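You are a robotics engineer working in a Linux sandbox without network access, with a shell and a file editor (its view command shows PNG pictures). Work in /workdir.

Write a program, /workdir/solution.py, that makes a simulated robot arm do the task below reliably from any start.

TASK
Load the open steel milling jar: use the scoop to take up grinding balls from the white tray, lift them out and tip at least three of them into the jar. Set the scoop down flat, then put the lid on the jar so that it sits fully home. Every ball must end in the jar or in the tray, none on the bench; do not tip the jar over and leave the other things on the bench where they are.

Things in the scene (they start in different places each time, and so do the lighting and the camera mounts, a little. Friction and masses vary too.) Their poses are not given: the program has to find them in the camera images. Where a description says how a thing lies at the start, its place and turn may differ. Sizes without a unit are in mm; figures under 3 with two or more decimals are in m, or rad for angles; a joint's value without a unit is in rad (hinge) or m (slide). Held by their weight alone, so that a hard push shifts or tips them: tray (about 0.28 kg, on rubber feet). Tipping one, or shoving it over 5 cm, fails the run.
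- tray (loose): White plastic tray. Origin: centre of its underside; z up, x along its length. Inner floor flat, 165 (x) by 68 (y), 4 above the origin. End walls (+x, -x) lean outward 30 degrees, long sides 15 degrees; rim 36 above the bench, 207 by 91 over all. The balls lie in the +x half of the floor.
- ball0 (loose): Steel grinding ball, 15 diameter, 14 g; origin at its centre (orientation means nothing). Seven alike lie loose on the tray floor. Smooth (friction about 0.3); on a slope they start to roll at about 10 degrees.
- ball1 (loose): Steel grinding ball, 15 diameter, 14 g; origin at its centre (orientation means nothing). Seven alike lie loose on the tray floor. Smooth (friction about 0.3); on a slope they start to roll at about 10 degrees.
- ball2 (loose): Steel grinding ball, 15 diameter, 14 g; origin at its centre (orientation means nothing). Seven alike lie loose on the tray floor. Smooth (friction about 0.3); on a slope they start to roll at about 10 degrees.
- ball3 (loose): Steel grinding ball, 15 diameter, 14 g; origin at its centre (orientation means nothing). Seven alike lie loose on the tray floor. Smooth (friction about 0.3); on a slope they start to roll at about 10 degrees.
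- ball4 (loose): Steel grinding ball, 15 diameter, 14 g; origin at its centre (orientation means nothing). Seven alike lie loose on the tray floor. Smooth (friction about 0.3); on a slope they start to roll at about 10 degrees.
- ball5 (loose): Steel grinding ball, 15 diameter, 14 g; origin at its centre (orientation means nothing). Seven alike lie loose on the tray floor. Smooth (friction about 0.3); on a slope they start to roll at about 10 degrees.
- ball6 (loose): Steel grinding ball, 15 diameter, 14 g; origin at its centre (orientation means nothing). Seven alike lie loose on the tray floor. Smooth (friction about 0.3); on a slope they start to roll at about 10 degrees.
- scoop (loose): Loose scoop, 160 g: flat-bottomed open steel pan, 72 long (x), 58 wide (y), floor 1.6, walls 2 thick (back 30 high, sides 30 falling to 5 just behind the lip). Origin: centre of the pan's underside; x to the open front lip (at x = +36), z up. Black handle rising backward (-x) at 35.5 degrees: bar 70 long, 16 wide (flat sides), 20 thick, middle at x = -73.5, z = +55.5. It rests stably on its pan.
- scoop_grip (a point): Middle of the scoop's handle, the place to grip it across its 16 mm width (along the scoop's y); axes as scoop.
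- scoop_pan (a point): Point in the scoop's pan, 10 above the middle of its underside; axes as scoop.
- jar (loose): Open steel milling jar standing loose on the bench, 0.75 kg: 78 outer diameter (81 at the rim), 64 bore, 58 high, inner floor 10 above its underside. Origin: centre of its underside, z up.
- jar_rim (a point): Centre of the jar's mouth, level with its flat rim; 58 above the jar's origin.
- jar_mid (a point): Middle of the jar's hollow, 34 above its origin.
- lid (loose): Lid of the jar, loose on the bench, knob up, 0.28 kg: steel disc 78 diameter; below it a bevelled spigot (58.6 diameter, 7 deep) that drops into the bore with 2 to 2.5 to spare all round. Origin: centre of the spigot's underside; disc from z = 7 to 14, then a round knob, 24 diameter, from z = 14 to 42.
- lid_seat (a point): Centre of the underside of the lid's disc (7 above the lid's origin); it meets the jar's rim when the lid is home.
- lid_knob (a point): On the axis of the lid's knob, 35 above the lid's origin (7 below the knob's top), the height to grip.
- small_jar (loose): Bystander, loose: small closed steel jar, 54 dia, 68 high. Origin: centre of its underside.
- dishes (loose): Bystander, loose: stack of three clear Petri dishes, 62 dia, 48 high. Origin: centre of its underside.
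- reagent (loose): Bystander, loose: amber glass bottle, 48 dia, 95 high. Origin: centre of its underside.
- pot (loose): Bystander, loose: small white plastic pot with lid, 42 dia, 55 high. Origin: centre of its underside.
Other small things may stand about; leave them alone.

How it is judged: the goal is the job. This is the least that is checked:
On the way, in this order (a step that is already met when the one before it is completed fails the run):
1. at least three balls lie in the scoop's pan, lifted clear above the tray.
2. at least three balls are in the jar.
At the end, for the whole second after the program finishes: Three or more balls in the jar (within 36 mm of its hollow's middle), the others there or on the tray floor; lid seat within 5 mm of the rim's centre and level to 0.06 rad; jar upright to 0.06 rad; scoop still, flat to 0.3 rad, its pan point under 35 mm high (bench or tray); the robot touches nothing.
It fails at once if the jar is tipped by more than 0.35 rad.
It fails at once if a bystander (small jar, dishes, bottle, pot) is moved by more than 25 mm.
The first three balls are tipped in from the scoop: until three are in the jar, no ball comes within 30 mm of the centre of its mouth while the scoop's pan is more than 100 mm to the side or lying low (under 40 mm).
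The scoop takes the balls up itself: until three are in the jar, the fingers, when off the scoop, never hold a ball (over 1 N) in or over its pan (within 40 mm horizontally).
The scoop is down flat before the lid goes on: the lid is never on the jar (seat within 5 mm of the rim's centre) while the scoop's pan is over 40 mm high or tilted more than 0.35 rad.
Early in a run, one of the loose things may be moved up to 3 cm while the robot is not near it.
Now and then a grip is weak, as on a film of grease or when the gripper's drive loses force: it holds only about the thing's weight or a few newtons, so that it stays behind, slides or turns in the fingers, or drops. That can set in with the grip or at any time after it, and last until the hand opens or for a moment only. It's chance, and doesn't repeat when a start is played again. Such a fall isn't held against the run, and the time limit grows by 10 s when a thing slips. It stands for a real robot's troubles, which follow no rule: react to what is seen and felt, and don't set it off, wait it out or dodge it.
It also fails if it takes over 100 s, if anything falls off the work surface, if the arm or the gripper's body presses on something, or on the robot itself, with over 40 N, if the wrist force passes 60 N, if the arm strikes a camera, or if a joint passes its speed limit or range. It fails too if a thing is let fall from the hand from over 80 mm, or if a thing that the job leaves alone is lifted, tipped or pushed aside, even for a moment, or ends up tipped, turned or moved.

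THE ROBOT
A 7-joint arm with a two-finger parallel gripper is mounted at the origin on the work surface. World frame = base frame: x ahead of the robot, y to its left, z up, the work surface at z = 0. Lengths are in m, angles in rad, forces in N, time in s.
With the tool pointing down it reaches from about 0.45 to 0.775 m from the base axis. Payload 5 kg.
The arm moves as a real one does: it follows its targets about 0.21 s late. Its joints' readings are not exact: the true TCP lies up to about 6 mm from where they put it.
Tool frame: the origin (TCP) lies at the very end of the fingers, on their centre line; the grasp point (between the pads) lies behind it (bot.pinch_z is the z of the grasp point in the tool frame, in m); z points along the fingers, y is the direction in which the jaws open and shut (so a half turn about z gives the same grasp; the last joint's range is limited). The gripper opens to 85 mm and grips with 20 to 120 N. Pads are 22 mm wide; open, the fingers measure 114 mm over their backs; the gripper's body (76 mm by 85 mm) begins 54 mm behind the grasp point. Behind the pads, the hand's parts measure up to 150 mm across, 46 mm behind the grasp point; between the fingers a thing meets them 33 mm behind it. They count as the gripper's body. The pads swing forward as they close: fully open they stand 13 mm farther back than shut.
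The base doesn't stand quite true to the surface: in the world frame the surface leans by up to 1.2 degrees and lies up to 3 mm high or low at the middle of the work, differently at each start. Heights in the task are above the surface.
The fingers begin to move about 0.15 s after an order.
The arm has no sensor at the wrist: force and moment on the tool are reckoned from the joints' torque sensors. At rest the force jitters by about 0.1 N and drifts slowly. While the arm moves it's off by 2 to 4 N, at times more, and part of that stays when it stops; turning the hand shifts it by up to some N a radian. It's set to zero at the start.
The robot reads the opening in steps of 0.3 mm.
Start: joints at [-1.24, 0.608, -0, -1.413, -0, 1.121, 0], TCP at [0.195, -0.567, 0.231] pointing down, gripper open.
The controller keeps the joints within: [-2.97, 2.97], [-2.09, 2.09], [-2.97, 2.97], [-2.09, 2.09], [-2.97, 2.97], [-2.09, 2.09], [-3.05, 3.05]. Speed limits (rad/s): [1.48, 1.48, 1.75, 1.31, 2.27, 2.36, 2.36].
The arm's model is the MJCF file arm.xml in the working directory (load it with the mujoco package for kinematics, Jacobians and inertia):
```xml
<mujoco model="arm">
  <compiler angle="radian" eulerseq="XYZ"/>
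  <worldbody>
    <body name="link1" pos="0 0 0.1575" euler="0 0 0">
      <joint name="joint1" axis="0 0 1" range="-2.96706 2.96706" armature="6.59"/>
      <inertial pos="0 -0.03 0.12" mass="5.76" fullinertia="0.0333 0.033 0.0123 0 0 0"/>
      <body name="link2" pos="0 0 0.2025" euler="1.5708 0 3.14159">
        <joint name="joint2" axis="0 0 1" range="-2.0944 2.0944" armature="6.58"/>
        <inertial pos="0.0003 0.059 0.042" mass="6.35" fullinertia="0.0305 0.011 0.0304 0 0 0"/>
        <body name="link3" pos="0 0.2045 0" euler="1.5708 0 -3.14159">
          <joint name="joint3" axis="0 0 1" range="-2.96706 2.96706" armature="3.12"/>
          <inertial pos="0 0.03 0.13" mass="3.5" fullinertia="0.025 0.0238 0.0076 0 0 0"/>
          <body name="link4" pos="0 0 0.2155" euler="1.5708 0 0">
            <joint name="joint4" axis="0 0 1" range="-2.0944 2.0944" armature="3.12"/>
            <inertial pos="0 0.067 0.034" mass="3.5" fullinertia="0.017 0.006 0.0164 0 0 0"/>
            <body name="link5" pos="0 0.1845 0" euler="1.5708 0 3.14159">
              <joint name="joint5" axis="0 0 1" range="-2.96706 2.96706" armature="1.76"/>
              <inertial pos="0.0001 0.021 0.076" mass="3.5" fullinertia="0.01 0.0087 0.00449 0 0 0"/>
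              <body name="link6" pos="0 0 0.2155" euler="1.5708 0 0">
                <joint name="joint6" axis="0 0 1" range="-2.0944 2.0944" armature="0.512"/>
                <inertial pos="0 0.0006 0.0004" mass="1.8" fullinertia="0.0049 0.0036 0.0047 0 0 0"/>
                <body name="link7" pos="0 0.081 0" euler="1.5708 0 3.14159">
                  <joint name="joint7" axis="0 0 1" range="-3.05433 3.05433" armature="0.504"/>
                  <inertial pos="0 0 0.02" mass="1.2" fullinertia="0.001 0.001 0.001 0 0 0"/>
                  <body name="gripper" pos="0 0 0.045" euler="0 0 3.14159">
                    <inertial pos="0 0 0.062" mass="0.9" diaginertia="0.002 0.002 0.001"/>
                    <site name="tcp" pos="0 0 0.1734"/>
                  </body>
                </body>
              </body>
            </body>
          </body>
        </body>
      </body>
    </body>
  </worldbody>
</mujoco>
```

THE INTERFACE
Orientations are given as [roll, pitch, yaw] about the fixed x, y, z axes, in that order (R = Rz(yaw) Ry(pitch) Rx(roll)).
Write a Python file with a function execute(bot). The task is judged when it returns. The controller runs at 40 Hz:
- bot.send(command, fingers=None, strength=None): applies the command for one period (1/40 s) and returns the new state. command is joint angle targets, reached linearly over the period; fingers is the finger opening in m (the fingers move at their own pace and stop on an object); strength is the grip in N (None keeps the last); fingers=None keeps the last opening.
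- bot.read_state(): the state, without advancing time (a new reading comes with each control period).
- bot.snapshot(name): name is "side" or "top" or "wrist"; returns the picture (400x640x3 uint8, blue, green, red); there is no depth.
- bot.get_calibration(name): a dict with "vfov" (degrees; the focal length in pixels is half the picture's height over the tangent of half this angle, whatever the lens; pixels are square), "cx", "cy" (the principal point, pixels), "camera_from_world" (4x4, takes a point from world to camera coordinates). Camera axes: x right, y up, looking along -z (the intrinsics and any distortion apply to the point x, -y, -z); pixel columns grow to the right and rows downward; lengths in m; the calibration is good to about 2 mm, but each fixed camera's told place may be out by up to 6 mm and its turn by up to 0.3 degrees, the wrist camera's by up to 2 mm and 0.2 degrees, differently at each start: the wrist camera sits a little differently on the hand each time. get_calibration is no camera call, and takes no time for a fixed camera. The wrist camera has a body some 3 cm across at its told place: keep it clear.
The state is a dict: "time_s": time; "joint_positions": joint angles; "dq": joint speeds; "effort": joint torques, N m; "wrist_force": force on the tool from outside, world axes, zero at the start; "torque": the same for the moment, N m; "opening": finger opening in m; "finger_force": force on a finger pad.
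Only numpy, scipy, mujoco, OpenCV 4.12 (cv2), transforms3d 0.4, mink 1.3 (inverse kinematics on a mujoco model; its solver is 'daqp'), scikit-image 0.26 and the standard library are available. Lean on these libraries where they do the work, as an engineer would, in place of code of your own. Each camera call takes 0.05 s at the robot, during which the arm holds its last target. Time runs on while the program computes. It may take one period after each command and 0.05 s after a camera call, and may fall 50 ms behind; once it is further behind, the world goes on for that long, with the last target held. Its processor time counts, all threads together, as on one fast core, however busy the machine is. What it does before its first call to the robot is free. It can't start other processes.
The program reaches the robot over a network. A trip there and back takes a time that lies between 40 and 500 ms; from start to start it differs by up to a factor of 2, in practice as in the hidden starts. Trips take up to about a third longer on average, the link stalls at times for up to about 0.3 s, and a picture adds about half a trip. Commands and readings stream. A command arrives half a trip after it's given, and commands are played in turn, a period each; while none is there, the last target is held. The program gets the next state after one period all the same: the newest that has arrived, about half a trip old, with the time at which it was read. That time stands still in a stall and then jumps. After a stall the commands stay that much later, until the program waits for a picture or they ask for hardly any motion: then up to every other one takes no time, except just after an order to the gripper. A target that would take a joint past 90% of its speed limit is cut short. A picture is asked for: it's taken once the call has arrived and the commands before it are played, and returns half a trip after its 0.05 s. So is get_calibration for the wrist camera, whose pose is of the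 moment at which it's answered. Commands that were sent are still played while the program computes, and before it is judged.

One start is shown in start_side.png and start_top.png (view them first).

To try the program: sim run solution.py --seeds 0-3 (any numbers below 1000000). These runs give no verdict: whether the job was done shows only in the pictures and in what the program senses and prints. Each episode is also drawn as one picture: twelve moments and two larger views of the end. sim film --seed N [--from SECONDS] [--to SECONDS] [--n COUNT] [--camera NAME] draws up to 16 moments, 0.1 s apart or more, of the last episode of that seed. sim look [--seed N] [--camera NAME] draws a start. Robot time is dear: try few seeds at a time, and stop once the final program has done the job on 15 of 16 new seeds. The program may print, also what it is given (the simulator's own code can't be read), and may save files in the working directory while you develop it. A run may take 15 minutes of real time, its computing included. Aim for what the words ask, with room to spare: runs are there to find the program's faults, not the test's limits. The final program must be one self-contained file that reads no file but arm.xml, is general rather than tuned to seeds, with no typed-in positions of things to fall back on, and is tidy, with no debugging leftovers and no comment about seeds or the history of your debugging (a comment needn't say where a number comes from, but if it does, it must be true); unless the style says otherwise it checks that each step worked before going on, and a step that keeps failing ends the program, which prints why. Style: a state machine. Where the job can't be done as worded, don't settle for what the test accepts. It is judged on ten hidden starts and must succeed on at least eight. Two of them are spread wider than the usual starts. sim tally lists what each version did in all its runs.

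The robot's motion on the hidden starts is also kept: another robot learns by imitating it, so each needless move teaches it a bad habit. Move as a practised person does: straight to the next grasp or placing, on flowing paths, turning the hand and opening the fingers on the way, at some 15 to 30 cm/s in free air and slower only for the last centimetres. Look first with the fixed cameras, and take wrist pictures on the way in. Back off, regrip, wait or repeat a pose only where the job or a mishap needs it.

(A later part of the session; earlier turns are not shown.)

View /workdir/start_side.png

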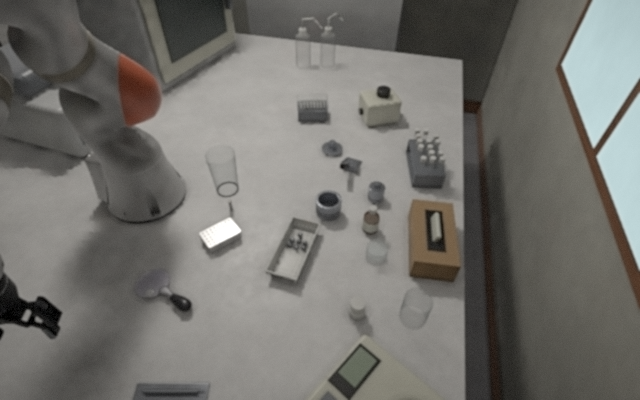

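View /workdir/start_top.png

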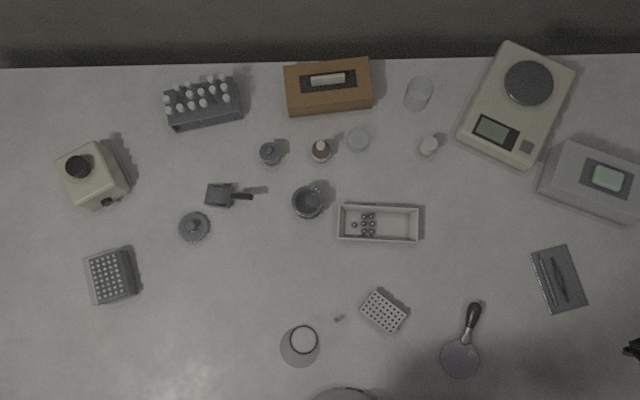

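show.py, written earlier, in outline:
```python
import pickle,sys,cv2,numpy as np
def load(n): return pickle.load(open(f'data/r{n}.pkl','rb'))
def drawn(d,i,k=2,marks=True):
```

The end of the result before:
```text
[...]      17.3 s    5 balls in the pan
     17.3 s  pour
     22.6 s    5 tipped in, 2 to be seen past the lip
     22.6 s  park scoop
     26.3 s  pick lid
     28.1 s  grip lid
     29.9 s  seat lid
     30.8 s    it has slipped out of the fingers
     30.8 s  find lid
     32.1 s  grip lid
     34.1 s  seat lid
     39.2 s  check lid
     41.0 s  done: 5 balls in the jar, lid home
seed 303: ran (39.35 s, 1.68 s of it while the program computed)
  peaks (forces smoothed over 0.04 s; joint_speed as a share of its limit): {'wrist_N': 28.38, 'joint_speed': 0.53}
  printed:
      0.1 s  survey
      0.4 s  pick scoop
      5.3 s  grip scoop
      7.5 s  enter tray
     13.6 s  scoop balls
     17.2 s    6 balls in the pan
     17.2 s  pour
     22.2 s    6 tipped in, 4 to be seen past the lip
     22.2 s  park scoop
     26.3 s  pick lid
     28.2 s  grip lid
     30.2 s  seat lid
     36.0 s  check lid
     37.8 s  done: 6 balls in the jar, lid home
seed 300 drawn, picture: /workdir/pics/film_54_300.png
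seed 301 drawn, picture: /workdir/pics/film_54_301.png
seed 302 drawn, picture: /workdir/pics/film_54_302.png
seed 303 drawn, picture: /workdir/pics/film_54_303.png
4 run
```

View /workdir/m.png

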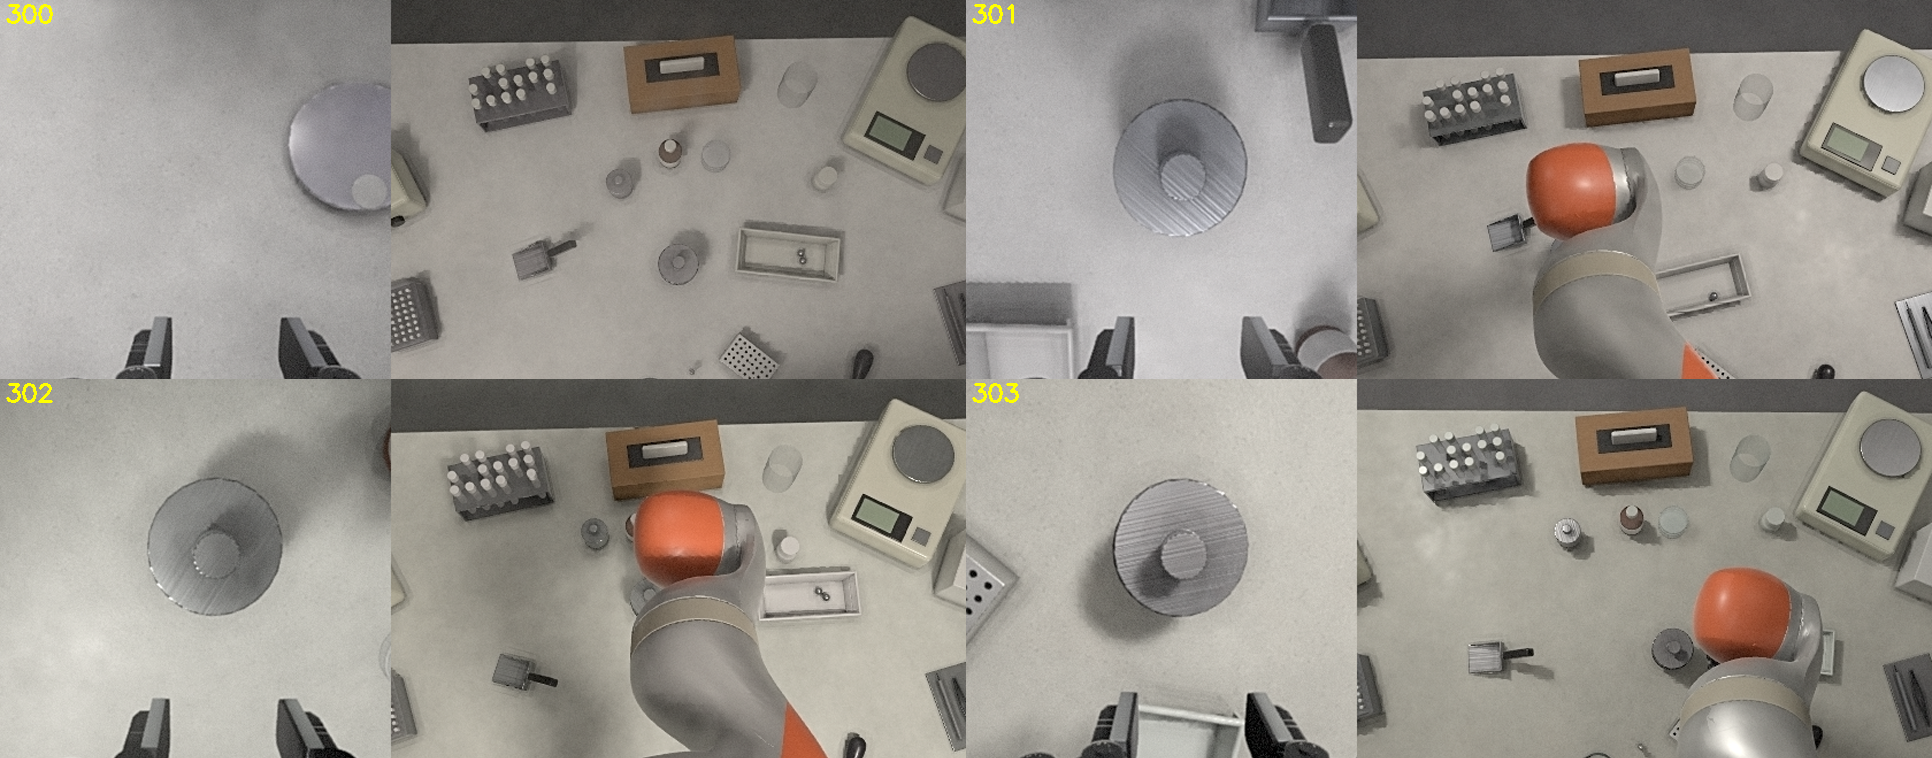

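```bash
cd /workdir && sim film --seed 301 --from 15.5 --to 23 --n 16 --camera wrist; sim film --seed 300 --from 38 --to 45.5 --n 6 --camera top
```

```text
picture: /workdir/pics/part_11_301.png
picture: /workdir/pics/part_12_300.png
```

View /workdir/pics/part_11_301.png

View /workdir/pics/part_12_300.png

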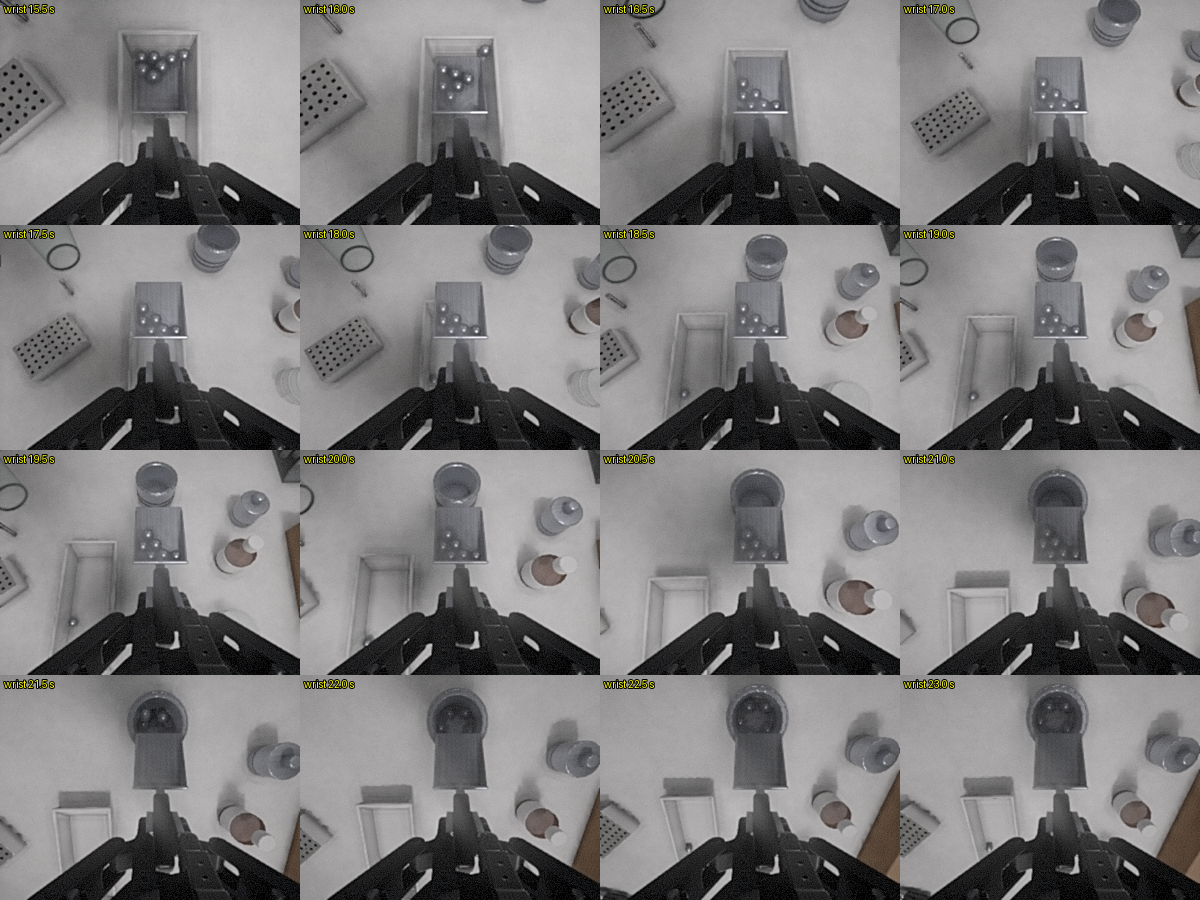

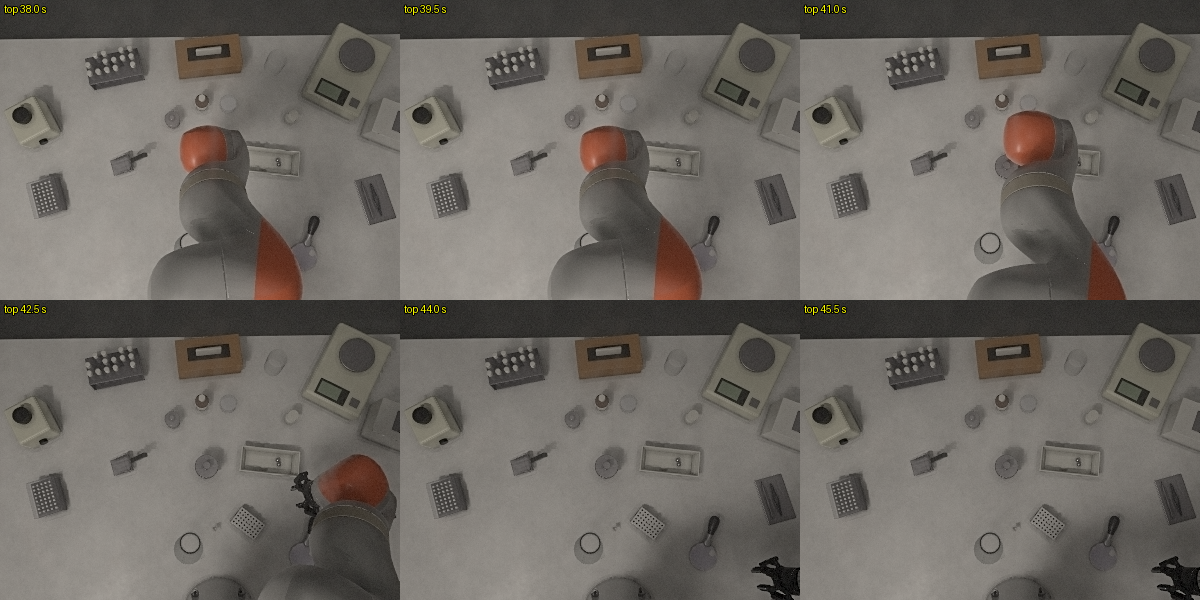

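```bash
cd /workdir && sim run dev.py --seeds 300 | grep -v "^    \[" | grep -v "held True"; cat t_st2.py
```

```text
seed 300: ran (44.48 s, 1.62 s of it while the program computed)
  peaks (forces smoothed over 0.04 s; joint_speed as a share of its limit): {'wrist_N': 22.27, 'joint_speed': 0.41}
  printed:
      0.1 s  survey
        tray 0.85 [512.9, -189.9, 0.0] [0.0, 0.0, 83.0]
        jar 0.97 [495.0, 32.8, 0.0] [0.0, 0.0, 0.0]
        scoop 0.84 [484.5, 335.0, 0.0] [0.0, 0.0, 107.0]
        lid 0.80 [515.3, 178.2, 0.0] [0.0, 0.0, -0.0]
      0.4 s  pick scoop
        scoop q=0.80 [508.4, 341.0, 0.9] [-0.0, -0.2, 106.8]
      5.3 s  grip scoop
        tray top q=0.87 [512.9, -190.1, -0.2] [0.1, -0.0, 82.9]
      7.4 s  enter tray
        tray q=0.92 [518.8, -184.6, -2.6] [-0.0, -0.0, 83.4]
        touch [-6.0, -0.0, 5.8] [-0.0, 5.0, -0.0]
     12.9 s  scoop balls
     16.6 s    5 balls in the pan
     16.6 s  pour
        jar q=0.87 [499.7, 38.2, -0.1] [-0.0, -0.0, 83.0] [495.0, 32.8, -0.9] [0.0, 0.0, 83.0]
     21.4 s    5 tipped in, 0 to be seen past the lip
     21.4 s  park scoop
        touch True [-0.0, -0.0, 1.2] [-0.0, -0.0, -0.0]
        candidates 12373
        strays []
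     25.2 s  take stock
        candidates 12605
        strays []
     30.6 s    5 balls in the jar, 0 places to clear on the bench
     30.6 s  pick lid
        lid q=0.90 [517.4, 184.5, 0.9] [0.0, 0.1, 0.0] [515.3, 178.2, 0.1] [0.0, 0.0, -0.0]
     34.1 s  grip lid
     36.1 s  seat lid
        lid held q=0.90 [-0.2, -1.2, -40.9] [-0.0, 0.0, -0.0]
        jar q=0.99 [497.5, 38.4, 0.5] [0.0, -0.0, 106.6] [497.4, 38.4, -0.7] [0.0, 0.0, 106.6]
        touch False [0.0, 0.0, 53.5] [0.0, -0.0, 0.0]
     41.1 s  check lid
        lid q=0.92 [1.2, 0.7, 52.6] [0.3, -1.2, 0.0] 0.0017500000000000143
        candidates 11015
        strays []
     42.9 s  done: 5 balls in the jar, lid home
    saved 37
seed 300 drawn, picture: /workdir/pics/film_55_300.png
1 run
from show import *
import time,types
ims=[]
for n in sys.argv[1:]:
    d=load(n);c=d['cal']['top'][0]
    tops=[i for i,p in enumerate(d['pics']) if p[0]=='top']
    def mk(i):
        v=View(d['pics'][i][1],c)
        q=d['pics'][i][2]['joint_positions']
        cfg=mink.Configuration(mujoco.MjModel.from_xml_path('arm.xml'));cfg.update(q)
        j=[*cfg.data.xpos[1:],cfg.get_transform_frame_to_world('tcp','site').translation()];g=ring(105,0,n=12)[:,:3]
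        for a,b in zip(j,j[1:]): v.hide(np.vstack([a+g,b+g]))
        return v
    E=[mk(i) for i in tops[:2]]
    for i in tops[2:]:
        v=mk(i);J=Job.__new__(Job);J.overviews=E;J.may_have_spilt=int(n) in (12,14)
        for name in('TRAY','JAR','LID','SCOOP'):
            c_=[x for x in d['notes'] if name in x[1] and x[0]<i and x[4]>.6 and abs(x[3][2,3])<.008]
            if 0 and name=='SCOOP': c_=[x for x in c_ if x[0]==1]
            last=max(x[0] for x in c_);setattr(J,name.lower(),max((x for x in c_ if x[0]==last),key=lambda x:x[4])[3])
        t=time.process_time();J.find_strays(v);t=time.process_time()-t
        print(n,i,round(t,3))
        b=cv2.resize(cv2.convertScaleAbs(v.image*(0.6+0.4*v.clear[...,None]),alpha=1.4),None,fx=1.5,fy=1.5)
        for x in J.strays: cv2.circle(b,tuple((v.project(x)*1.5).astype(int)),9,(0,0,255),1)
        ims.append(b[60:520,150:810])
cv2.imwrite('m.png',sheet(ims,3))
```

```bash
cd /workdir && cat > t_j.py <<'E'
from show import *
import sol
np.set_printoptions(precision=2,suppress=True,linewidth=200)
sc=[]
def strongest2(pixels,scores,least,spacing):
    f=[];p=[]
    for _ in range(5):
        f.append(scores.max());p.append(pixels[scores.argmax()]);scores=scores*(np.linalg.norm(pixels-p[-1],axis=1)>=spacing)
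    sc.append(np.array(f));return np.array(p)
sol.strongest=strongest2
ims=[]
for n in range(15,38):
    d=load(n);jars=[x for x in d['notes'] if x[1]=='JAR' and d['pics'][x[0]][0]=='wrist' and x[4]>.6]
    if not jars: continue
    i=jars[0][0];jar=max((x for x in jars if x[0]==i),key=lambda x:x[4])[3]
    row=[]
    for k in (i,i+1):
        S=[x for x in d['notes'] if x[0]==k and x[1]=='SCOOP']
        if not S: continue
        v=View(d['pics'][k][1],d['cal']['wrist'][0],S[-1][5]);v.hide(apply(S[-1][3],PAN_HULL),2);sc.clear();p=v.balls(apply(jar,JAR_LOAD))
        row.append(sc[0] if sc else None)
    print(n,*row)
    b=cv2.convertScaleAbs(v.image,alpha=2)
    for x in p[:3]: cv2.circle(b,tuple(x),2,(0,0,255),-1)
    b=cv2.resize(b[:150,260:430],None,fx=1.7,fy=1.7);cv2.putText(b,str(n),(3,20),0,.7,(0,255,255),2);ims.append(b)
cv2.imwrite('m.png',sheet(ims,6))
E
python t_j.py
```

View /workdir/m.png

```text
15 [ 0.15  0.01 -0.   -0.   -0.  ] [0.97 0.96 0.96 0.6  0.38]
16 [ 0.06  0.02 -0.   -0.   -0.  ] [0.9  0.67 0.57 0.48 0.26]
17 [ 0. -0. -0. -0. -0.] [0.81 0.75 0.55 0.3  0.29]
18 [-0.61 -0.   -0.   -0.   -0.  ]
19 [-0.58 -0.   -0.   -0.   -0.  ] [0.79 0.78 0.58 0.35 0.34]
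20 [ 0.24 -0.   -0.   -0.   -0.  ] [0.93 0.82 0.77 0.76 0.27]
21 [0.62 0.47 0.34 0.3  0.24] [0.94 0.88 0.71 0.7  0.56]
23
24
25
26
27 [ 0.02 -0.   -0.   -0.   -0.  ] [0.87 0.77 0.66 0.57 0.48]
28 [ 0.23  0.19  0.05 -0.   -0.  ] [0.88 0.75 0.7  0.52 0.37]
29 [0.26 0.17 0.09 0.07 0.  ] [0.89 0.76 0.64 0.43 0.19]
30 None [0.91 0.83 0.8  0.8  0.7 ]
31 [0.54 0.28 0.12 0.06 0.01] [0.89 0.76 0.73 0.55 0.4 ]
32 [ 0.27  0.11  0.03 -0.   -0.  ] [0.92 0.82 0.77 0.74 0.46]
33 [0.63 0.44 0.22 0.18 0.15] [ 0.14  0.   -0.   -0.   -0.  ]
34 [ 0.02 -0.   -0.   -0.   -0.  ] [0.93 0.89 0.7  0.68 0.59]
35 [ 0.06 -0.   -0.   -0.   -0.  ] [0.88 0.8  0.57 0.54 0.42]
36 None [0.71 0.67 0.48 0.18 0.15]
37 [-0.04 -0.   -0.   -0.   -0.  ] [0.43 0.43 0.35 0.21 0.19]
```

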